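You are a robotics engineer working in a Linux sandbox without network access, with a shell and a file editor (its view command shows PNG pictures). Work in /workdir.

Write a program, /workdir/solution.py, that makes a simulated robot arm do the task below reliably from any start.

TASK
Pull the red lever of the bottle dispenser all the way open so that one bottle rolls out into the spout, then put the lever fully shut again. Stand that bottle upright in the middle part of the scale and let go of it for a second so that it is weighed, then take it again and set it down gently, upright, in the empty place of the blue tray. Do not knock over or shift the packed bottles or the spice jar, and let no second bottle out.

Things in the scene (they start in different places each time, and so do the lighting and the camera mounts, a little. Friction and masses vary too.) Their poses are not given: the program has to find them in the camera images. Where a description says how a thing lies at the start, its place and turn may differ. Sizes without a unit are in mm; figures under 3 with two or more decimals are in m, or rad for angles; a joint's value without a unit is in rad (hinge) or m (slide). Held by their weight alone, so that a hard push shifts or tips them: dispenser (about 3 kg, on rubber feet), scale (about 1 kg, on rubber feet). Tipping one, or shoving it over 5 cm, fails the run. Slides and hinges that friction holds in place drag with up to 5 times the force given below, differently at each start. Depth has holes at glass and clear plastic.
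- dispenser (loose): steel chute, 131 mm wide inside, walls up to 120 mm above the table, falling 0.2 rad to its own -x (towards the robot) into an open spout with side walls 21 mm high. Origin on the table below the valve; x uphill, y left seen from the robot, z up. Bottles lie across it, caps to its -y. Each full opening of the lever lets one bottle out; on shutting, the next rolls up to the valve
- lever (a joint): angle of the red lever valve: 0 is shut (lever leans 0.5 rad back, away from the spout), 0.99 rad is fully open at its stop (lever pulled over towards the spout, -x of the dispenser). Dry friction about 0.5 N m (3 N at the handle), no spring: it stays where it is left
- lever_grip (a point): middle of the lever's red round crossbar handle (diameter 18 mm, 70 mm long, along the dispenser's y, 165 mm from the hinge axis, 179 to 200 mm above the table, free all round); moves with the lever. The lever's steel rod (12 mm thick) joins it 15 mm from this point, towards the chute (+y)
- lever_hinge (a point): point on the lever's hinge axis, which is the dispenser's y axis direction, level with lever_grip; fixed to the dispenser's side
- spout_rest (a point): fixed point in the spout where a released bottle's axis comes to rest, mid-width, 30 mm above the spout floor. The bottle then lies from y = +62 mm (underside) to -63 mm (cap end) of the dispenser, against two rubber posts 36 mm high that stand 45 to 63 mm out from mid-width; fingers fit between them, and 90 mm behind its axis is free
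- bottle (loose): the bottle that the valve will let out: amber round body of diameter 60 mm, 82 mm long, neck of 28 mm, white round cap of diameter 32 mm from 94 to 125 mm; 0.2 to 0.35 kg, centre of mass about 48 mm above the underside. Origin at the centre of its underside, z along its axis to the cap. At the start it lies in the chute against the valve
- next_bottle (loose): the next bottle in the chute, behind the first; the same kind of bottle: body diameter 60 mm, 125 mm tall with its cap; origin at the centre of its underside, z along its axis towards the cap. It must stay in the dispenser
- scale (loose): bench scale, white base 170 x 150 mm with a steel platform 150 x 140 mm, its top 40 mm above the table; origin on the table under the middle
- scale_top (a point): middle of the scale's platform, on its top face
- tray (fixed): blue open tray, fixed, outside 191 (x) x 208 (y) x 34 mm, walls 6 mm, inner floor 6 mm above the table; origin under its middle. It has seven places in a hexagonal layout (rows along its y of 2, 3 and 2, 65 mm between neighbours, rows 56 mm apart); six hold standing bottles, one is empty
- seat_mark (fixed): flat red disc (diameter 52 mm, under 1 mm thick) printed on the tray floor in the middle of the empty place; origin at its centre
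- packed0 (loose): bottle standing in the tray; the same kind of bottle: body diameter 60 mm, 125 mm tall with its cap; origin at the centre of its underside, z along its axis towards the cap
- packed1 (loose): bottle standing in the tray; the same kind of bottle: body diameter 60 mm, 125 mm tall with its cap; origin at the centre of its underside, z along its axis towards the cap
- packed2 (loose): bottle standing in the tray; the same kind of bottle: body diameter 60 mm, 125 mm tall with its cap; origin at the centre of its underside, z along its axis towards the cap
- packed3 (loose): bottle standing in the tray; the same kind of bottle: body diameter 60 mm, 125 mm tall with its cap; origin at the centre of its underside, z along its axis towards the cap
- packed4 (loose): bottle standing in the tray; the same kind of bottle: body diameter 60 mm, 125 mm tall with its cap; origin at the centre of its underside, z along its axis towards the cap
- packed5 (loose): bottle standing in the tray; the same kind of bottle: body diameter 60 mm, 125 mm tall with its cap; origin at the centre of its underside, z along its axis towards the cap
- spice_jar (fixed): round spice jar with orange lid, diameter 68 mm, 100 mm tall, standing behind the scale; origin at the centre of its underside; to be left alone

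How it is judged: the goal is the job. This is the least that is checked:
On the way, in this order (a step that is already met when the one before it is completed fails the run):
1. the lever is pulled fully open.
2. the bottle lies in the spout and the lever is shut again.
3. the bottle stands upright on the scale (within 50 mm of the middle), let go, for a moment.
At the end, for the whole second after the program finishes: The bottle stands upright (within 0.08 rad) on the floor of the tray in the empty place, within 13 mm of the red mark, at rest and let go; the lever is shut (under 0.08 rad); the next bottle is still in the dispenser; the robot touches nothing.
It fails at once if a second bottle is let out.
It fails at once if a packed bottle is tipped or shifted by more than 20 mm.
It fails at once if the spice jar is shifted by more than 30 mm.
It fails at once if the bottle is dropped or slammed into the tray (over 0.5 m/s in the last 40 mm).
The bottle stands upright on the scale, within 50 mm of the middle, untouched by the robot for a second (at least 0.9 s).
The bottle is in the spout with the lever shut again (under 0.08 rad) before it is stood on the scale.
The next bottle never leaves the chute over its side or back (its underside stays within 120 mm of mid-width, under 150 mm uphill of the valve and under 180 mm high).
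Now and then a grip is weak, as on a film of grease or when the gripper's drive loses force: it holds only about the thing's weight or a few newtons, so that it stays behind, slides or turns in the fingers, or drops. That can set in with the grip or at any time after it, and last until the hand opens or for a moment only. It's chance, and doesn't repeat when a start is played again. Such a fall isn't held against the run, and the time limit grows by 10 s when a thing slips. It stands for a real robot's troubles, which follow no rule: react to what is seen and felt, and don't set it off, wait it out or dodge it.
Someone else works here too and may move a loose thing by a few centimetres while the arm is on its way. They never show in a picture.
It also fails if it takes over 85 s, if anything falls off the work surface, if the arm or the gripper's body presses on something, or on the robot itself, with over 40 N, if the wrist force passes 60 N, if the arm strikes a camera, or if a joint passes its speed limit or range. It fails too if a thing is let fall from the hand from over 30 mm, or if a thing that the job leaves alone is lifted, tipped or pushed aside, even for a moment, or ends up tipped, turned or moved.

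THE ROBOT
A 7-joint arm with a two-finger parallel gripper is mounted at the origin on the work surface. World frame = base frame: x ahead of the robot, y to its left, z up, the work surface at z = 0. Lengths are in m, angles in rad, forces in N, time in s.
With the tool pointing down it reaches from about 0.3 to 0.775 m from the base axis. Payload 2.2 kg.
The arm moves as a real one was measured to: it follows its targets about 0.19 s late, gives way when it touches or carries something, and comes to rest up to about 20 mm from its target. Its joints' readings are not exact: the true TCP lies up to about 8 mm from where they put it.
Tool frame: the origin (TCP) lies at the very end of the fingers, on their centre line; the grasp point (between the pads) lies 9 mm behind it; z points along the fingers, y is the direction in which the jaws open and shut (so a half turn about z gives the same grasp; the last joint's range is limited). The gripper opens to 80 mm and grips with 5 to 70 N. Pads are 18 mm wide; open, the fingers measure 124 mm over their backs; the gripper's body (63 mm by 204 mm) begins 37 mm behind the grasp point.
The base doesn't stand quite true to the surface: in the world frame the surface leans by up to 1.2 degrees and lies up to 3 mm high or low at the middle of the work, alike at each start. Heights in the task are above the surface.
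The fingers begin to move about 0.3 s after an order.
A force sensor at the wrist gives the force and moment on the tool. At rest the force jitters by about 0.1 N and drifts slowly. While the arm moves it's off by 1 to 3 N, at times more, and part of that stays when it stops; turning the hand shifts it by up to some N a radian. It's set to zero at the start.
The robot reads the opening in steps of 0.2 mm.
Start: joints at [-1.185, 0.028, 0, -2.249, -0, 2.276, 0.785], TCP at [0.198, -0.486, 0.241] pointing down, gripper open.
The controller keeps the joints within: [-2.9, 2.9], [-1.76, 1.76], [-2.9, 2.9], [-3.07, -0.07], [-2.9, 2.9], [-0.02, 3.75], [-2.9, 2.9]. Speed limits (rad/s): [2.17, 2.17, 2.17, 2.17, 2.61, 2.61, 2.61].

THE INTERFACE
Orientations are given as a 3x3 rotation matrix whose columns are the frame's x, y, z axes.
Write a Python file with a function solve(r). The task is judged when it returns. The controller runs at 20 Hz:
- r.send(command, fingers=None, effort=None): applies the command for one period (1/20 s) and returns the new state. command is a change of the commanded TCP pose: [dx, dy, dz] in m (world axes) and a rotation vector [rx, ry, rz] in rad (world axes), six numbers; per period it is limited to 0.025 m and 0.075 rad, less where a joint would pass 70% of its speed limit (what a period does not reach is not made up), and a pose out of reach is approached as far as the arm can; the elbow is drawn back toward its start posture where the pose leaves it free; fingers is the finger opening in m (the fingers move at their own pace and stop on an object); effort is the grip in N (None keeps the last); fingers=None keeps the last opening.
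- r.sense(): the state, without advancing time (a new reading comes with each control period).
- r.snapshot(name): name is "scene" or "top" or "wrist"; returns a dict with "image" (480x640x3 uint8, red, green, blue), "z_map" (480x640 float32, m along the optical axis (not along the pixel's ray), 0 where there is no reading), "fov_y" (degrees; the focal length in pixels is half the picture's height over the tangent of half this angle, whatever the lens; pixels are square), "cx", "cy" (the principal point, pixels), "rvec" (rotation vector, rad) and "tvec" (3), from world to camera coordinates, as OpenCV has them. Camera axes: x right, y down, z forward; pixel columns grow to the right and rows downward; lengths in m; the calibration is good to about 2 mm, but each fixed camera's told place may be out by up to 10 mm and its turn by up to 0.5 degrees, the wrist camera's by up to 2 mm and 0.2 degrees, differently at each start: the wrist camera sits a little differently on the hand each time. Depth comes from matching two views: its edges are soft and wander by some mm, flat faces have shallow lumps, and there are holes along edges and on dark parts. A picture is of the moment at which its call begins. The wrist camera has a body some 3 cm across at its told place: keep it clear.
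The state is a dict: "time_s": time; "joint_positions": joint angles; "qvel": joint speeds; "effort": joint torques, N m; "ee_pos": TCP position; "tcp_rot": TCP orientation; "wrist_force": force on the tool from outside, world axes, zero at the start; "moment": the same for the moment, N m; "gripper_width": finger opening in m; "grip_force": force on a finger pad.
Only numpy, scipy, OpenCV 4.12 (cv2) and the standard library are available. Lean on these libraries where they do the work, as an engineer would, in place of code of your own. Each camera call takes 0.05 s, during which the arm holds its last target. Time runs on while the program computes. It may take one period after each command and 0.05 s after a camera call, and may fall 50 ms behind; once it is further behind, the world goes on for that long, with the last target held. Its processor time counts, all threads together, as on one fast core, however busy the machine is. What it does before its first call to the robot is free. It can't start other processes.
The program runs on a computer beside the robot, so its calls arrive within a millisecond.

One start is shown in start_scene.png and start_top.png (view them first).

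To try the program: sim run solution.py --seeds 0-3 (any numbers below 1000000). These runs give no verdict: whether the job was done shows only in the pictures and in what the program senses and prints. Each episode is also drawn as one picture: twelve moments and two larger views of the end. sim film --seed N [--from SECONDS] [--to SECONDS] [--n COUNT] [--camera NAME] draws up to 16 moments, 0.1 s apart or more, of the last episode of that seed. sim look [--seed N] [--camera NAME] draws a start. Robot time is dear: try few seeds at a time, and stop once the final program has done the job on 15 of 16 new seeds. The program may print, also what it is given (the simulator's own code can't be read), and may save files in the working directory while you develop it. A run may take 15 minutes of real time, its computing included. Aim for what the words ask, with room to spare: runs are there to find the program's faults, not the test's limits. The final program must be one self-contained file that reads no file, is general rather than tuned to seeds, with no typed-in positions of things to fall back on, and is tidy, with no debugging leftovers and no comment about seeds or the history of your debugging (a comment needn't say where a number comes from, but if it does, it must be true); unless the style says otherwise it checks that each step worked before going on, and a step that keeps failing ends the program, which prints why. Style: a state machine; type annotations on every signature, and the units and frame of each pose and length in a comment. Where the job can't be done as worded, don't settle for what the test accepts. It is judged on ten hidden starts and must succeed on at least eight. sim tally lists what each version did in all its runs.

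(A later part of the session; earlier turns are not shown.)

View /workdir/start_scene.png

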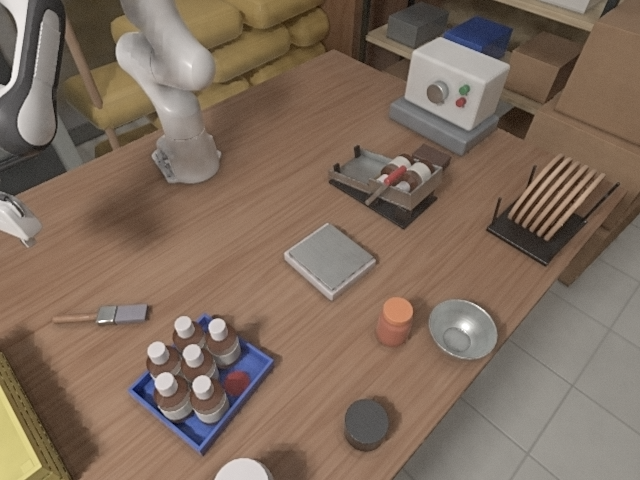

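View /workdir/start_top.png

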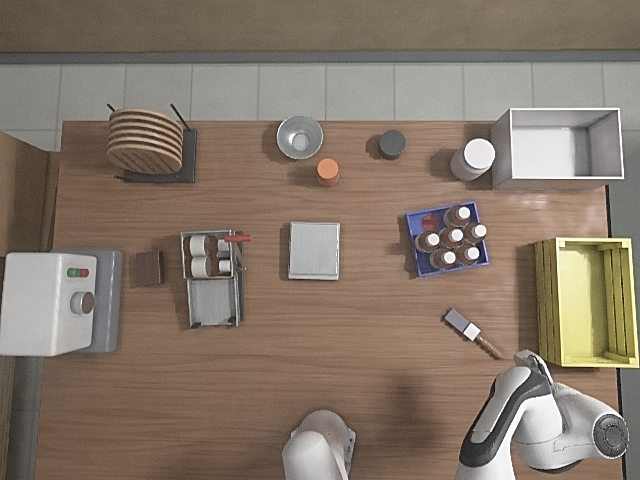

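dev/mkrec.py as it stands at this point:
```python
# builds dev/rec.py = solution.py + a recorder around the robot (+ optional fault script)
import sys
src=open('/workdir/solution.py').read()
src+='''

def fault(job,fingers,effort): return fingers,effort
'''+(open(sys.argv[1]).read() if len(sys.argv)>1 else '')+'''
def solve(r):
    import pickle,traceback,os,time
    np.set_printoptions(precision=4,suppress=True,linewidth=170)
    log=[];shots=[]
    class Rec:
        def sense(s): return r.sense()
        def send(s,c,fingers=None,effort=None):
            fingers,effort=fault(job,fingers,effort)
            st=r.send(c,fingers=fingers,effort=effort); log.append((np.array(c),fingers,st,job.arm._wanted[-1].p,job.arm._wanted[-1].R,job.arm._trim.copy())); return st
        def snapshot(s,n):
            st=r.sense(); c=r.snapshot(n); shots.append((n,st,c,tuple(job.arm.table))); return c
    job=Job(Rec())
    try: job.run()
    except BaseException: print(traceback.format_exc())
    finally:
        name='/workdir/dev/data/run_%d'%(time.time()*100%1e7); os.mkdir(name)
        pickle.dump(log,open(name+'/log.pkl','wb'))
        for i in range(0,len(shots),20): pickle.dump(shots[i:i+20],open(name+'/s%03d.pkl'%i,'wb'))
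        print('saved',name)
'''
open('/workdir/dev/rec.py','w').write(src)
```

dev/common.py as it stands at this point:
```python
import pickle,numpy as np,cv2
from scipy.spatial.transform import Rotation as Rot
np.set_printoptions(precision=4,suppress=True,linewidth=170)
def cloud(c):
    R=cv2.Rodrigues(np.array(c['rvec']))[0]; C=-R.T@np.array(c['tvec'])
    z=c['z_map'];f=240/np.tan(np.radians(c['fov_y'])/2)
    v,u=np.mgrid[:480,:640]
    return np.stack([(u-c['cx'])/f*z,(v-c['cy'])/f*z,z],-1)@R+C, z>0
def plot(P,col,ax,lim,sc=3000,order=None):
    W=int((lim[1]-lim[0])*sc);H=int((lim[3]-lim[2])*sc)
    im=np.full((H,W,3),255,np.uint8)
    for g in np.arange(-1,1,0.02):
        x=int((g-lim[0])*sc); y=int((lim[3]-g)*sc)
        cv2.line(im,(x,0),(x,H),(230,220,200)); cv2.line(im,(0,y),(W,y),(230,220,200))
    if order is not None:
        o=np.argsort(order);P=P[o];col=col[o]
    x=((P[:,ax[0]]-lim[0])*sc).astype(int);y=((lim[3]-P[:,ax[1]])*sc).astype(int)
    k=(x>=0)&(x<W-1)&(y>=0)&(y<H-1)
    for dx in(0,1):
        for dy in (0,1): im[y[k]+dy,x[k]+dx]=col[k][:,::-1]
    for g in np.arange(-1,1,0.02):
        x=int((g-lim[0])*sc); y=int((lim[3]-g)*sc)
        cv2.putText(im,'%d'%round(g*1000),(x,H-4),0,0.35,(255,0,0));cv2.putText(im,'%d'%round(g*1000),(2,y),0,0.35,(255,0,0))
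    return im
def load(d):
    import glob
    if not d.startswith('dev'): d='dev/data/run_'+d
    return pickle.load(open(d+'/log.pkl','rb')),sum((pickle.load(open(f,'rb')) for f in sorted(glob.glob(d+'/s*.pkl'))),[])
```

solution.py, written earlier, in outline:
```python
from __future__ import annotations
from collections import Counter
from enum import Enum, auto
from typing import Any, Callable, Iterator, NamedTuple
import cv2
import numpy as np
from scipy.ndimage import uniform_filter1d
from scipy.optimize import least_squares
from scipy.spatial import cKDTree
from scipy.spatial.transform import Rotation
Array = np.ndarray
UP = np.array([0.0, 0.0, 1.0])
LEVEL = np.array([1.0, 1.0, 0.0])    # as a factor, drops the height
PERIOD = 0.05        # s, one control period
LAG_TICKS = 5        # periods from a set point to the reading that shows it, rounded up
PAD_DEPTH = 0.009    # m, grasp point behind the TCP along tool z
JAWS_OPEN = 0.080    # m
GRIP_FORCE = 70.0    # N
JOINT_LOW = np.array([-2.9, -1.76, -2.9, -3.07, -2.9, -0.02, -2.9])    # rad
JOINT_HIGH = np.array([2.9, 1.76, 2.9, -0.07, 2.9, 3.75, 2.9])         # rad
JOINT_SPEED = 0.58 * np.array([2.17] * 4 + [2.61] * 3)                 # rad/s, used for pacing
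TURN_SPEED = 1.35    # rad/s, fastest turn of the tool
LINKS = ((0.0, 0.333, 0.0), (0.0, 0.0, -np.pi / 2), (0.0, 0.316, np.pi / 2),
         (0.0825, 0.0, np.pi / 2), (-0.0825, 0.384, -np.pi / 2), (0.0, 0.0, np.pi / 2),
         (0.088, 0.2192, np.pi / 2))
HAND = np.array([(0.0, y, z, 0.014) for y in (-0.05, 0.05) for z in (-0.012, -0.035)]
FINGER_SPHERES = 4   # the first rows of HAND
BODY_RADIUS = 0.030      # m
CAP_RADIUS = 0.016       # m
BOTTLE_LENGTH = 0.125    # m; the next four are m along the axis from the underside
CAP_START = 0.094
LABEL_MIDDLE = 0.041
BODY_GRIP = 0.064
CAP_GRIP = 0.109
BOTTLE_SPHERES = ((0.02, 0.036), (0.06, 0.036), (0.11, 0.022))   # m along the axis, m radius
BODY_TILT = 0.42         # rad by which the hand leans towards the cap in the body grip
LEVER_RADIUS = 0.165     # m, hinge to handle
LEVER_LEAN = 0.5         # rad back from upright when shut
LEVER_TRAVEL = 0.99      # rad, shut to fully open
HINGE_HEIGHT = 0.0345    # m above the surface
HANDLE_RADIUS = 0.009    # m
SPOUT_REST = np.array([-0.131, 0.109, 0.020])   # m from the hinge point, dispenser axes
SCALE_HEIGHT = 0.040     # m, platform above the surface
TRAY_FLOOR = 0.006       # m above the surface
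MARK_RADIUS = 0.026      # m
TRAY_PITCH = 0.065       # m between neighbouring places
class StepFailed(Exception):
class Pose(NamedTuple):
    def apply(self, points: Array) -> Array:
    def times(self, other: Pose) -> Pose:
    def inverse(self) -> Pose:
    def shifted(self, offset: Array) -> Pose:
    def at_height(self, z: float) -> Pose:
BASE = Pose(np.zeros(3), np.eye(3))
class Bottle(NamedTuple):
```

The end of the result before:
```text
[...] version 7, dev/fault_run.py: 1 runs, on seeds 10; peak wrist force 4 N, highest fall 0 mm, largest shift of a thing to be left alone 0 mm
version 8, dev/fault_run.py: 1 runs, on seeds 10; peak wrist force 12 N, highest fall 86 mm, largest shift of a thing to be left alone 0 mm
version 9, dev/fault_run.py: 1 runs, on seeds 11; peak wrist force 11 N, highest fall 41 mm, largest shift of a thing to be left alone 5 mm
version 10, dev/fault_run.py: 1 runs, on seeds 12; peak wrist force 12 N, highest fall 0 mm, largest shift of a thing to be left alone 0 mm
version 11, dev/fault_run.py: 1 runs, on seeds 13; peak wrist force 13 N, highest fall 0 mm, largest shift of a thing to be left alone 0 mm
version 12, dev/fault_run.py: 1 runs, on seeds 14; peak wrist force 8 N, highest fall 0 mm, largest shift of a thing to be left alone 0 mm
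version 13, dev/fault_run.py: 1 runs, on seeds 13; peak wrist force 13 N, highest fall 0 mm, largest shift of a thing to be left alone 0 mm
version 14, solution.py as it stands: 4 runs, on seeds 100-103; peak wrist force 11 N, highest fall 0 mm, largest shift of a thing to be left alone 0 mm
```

```bash
cd /workdir && cat > dev/dump.py <<'EOF'
_cs=Job.choose_stand
def cs(self):
    import pickle,time
    out=_cs(self)
    pickle.dump(dict(d=tuple(self.dispenser),scale=self.scale,clutter=self.clutter,shape=self.scale_shape,held=tuple(self.held),table=tuple(self.arm.table),q=self.arm.state['joint_positions'],out=out),open('/workdir/dev/data/stand_%d.pkl'%(self.scale[0]*1e4),'wb'))
    return out
Job.choose_stand=cs
EOF
python3 dev/mkrec.py dev/dump.py && sim run dev/rec.py --seeds 101 | tail -12; ls -t dev/data | head -3
```

```text
        arm.tick(displaced(arm.target, step).shifted(-rate * PERIOD * UP))
        ~~~~~~~~^^^^^^^^^^^^^^^^^^^^^^^^^^^^^^^^^^^^^^^^^^^^^^^^^^^^^^^^^^
      File "/workdir/dev/rec.py", line 390, in tick
        self.state = self.robot.send(step, fingers=self._jaws, effort=GRIP_FORCE)
                     ~~~~~~~~~~~~~~~^^^^^^^^^^^^^^^^^^^^^^^^^^^^^^^^^^^^^^^^^^^^^
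      File "/workdir/dev/rec.py", line 1395, in send
        st=r.send(c,fingers=fingers,effort=effort); log.append((np.array(c),fingers,st,job.arm._wanted[-1].p,job.arm._wanted[-1].R,job.arm._trim.copy())); return st
    Over: ended
    
    saved /workdir/dev/data/run_1634101
seed 101 drawn, picture: /workdir/pics/film_23_101.png
1 run
run_1634101
stand_5140.pkl
run_1605888
```

```bash
cd /workdir && python3 - <<'EOF'
import sys; sys.path[:0]=['dev','.']
from common import *
import solution as S
log,shots=load('1634101')
np.set_printoptions(precision=1,floatmode='fixed',sign=' ')
for c,f,s,p,R,tr in log[::2]:
    if s['time_s']>20: print('%.2f'%s['time_s'],s['ee_pos']*1e3,'e',(s['ee_pos']-p)*1e3,(Rot.from_matrix(s['tcp_rot']@R.T).as_rotvec()*1e3).round().astype(int),'tr',tr[:3]*1e3,'F',s['wrist_force'],'tau',s['effort'])
np.set_printoptions(precision=3)
d=pickle.load(open('dev/data/stand_5140.pkl','rb')); print({k:v for k,v in d.items() if k not in('clutter','shape')})
s=log[-1][2]; print(s['joint_positions'],S.solve_joints(S.Pose(s['ee_pos'],s['tcp_rot'])))
EOF
```

```text
20.15 [ 502.0 -147.8  158.1] e [-2.6 -2.0  2.0] [17 -9 -2] tr [-4.2 -0.9 10.5] F [-0.2 -0.8 -1.2] tau [  1.0 -47.6  -8.6  19.5  -1.6  -1.8   0.4]
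20.25 [ 502.4 -147.5  158.6] e [-2.2 -1.6  9.5] [ 16 -10  -1] tr [-3.5 -0.5 11.0] F [-0.5 -0.6 -1.3] tau [  1.0 -46.6  -7.9  19.0  -1.5  -1.7   0.5]
20.40 [ 501.8 -147.4  156.7] e [-3.0 -1.3 14.6] [ 16 -11  -1] tr [-2.8 -0.2 10.6] F [-0.9 -0.3 -0.5] tau [  1.1 -45.7  -7.2  19.0  -1.3  -1.3   0.5]
20.50 [ 500.7 -147.5  153.0] e [-4.1 -1.2 17.9] [11 -5 -2] tr [-1.9  0.1  8.5] F [ 0.3 -0.8 -1.4] tau [  1.0 -45.1  -6.7  18.9  -1.1  -1.1   0.5]
20.60 [ 499.9 -147.4  146.6] e [-5.0 -1.0 18.0] [ 4  3 -2] tr [-0.6  0.3  6.4] F [-0.7  0.5 -1.4] tau [  0.6 -45.9  -6.7  19.0  -0.9  -0.5   0.5]
20.75 [ 500.1 -146.3  134.3] e [-4.8  0.3 12.6] [-10  21   1] tr [ 0.9  0.3  4.9] F [-0.3 -0.2 -1.7] tau [ -0.3 -48.8  -7.7  19.4  -0.8  -0.1   0.5]
20.85 [ 501.8 -146.2  126.9] e [-3.2  0.6 10.1] [-14  21   7] tr [ 2.3  0.2  4.0] F [-1.1 -0.4 -2.0] tau [ -1.0 -49.0  -7.8  19.2  -0.4  -0.3   0.5]
21.00 [ 504.6 -146.2  120.7] e [-0.4  0.7  7.1] [-12  14  10] tr [ 3.0  0.0  3.9] F [-0.7 -1.1 -1.6] tau [ -1.2 -47.8  -7.9  18.7  -0.2  -0.2   0.5]
21.10 [ 505.7 -146.1  120.1] e [ 0.7  0.8  8.7] [-8  8  7] tr [ 3.1 -0.1  2.8] F [-0.4 -1.1 -1.2] tau [ -1.1 -47.1  -7.4  18.1  -0.2  -0.2   0.5]
21.20 [ 505.7 -146.0  118.2] e [ 0.7  1.0  8.8] [-3  2  2] tr [ 2.8 -0.2  1.2] F [-0.7 -0.9 -1.3] tau [ -0.9 -45.9  -7.3  17.7  -0.3  -0.2   0.5]
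21.35 [ 505.7 -145.1  115.7] e [ 0.7  1.9  8.3] [ 3 -3 -3] tr [ 2.7 -0.5 -0.5] F [-0.7 -0.9 -1.3] tau [ -0.9 -45.0  -7.1  17.3  -0.5  -0.2   0.5]
21.45 [ 506.0 -145.0  114.9] e [ 1.0  2.1  9.5] [ 4 -5 -3] tr [ 2.5 -1.0 -2.3] F [ 0.1 -0.9 -1.8] tau [ -1.0 -43.7  -6.8  16.8  -0.5  -0.2   0.5]
21.60 [ 506.5 -144.7  113.7] e [  1.4   2.4  10.2] [ 6 -9 -3] tr [ 2.2 -1.4 -4.4] F [-0.5 -1.1 -1.4] tau [ -0.9 -42.2  -6.6  16.2  -0.6  -0.2   0.5]
21.70 [ 506.6 -144.5  113.0] e [  1.5   2.6  11.5] [  7 -10  -4] tr [ 1.8 -1.9 -6.9] F [-0.3 -0.8 -1.3] tau [ -0.9 -40.9  -6.4  15.7  -0.6  -0.2   0.5]
21.80 [ 506.7 -144.3  112.0] e [  1.6   2.8  12.6] [  9 -12  -5] tr [ 1.3 -2.4 -9.6] F [-0.4 -0.7 -1.1] tau [ -1.0 -39.3  -6.2  15.1  -0.6  -0.1   0.5]
21.95 [ 507.1 -144.0  110.7] e [  2.0   3.2  13.2] [ 11 -15  -7] tr [  0.8  -3.1 -12.8] F [-0.3 -0.8 -1.1] tau [ -0.9 -37.7  -6.1  14.5  -0.7  -0.1   0.5]
22.05 [ 507.2 -143.8  110.0] e [  2.1   3.4  14.5] [ 12 -16  -7] tr [  0.3  -3.8 -16.2] F [-0.5 -1.0 -1.0] tau [ -0.9 -35.7  -5.7  13.8  -0.8  -0.1   0.5]
22.20 [ 507.6 -143.6  108.7] e [  2.5   3.7  15.3] [ 14 -19  -9] tr [ -0.3  -4.5 -19.9] F [-0.3 -1.0 -1.2] tau [ -0.8 -33.3  -5.5  12.9  -0.9  -0.1   0.5]
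22.30 [ 507.7 -143.4  108.1] e [  2.6   4.0  16.7] [ 15 -20  -9] tr [ -1.0  -5.3 -24.1] F [-0.4 -1.0 -1.3] tau [ -0.8 -31.6  -5.2  12.3  -0.9  -0.1   0.5]
22.40 [ 507.9 -143.2  107.3] e [  2.8   4.2  17.9] [ 16 -21 -10] tr [ -1.7  -6.1 -28.4] F [-0.2 -1.2 -1.1] tau [ -0.8 -29.2  -5.0  11.6  -1.0  -0.1   0.5]
22.55 [ 508.2 -142.9  106.2] e [  3.0   4.6  18.8] [ 18 -24 -11] tr [ -2.5  -7.0 -33.3] F [-0.4 -0.8 -1.2] tau [ -0.8 -26.9  -4.8  10.8  -1.1  -0.1   0.5]
{'d': (array([ 0.562,  0.076,  0.035]), -0.02599673420692666), 'scale': array([ 0.514, -0.144,  0.040]), 'held': (array([ 0.059, -0.000,  0.016]), array([-0.914,  0.000, -0.406])), 'table': (array([-0.000, -0.000, -0.003]), array([[ 1.000,  0.000, -0.009],
       [ 0.000,  1.000,  0.021],
       [ 0.009, -0.021,  1.000]])), 'q': array([ 0.270,  0.089,  0.134, -2.597,  1.077,  2.802, -1.400]), 'out': (array([ 0.000,  0.000,  0.000]), np.float64(0.5235987755982988))}
[ 0.183  0.892 -0.303 -1.466 -0.357  1.375  0.266] [-0.049  0.868  0.000 -1.450 -0.527  1.306  0.384]
```

```bash
cd /workdir && cat > dev/t7.py <<'EOF'
import sys,glob; sys.path[:0]=['dev','.']
from common import *
import solution as S
def frames(q):
    f=np.eye(4);out=[]
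    for (a,d,al),t in zip(S.LINKS,q):
        ca,sa,c,s=np.cos(al),np.sin(al),np.cos(t),np.sin(t)
        f=f@np.array([[c,-s,0,a],[s*ca,c*ca,-sa,-d*sa],[s*sa,c*sa,ca,d*ca],[0,0,0,1]]);out.append(f)
    return out
P5=[];PT=[];C5=[];CT=[]
for d in sorted(glob.glob('dev/data/run_1[56]*')):
    try: log,shots=load(d)
    except Exception as e: continue
    for n,st,c,_ in shots:
        if n=='wrist' : continue
        P,v=cloud(c); col=c['image'][v]; P=P[v]
        F=frames(st['joint_positions']); 
        L=(P-F[4][:3,3])@F[4][:3,:3]; T=(P-st['ee_pos'])@st['tcp_rot']
        hand=(np.hypot(T[:,0],T[:,1])<0.062)|(T[:,2]>-0.12)&(np.abs(T[:,0])<0.04)
        k=(np.abs(L[:,0])<0.09)&(L[:,1]>-0.09)&(L[:,1]<0.16)&(L[:,2]<0.08)&(L[:,2]>-0.3)&(P[:,2]>0.215)&~hand
        P5.append(L[k]);C5.append(col[k])
        k=(np.abs(T[:,0])<0.12)&(np.abs(T[:,1])<0.12)&(T[:,2]<-0.03)&(T[:,2]>-0.33)&(P[:,2]>0.215)&(np.linalg.norm(L[:,[0,2]],axis=1)>0.062)&(L[:,2]>-0.05)
        PT.append(T[k]);CT.append(col[k])
P5=np.vstack(P5);PT=np.vstack(PT);C5=np.vstack(C5)//2;CT=np.vstack(CT)//2
k=np.random.rand(len(P5))<0.15;P5=P5[k];C5=C5[k]
k=np.random.rand(len(PT))<0.15;PT=PT[k];CT=CT[k]
ims=[plot(P5,C5,(1,2),(-.1,.16,-.32,.08),1500),plot(P5,C5,(0,2),(-.1,.1,-.32,.08),1500),plot(PT,CT,(0,2),(-.12,.12,-.36,.04),1500),plot(PT,CT,(1,2),(-.12,.12,-.36,.04),1500)]
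h=min(i.shape[0] for i in ims)
cv2.imwrite('dev/data/o.png',np.hstack([i[:h] for i in ims]))
EOF
python3 dev/t7.py
```

View /workdir/dev/data/o.png

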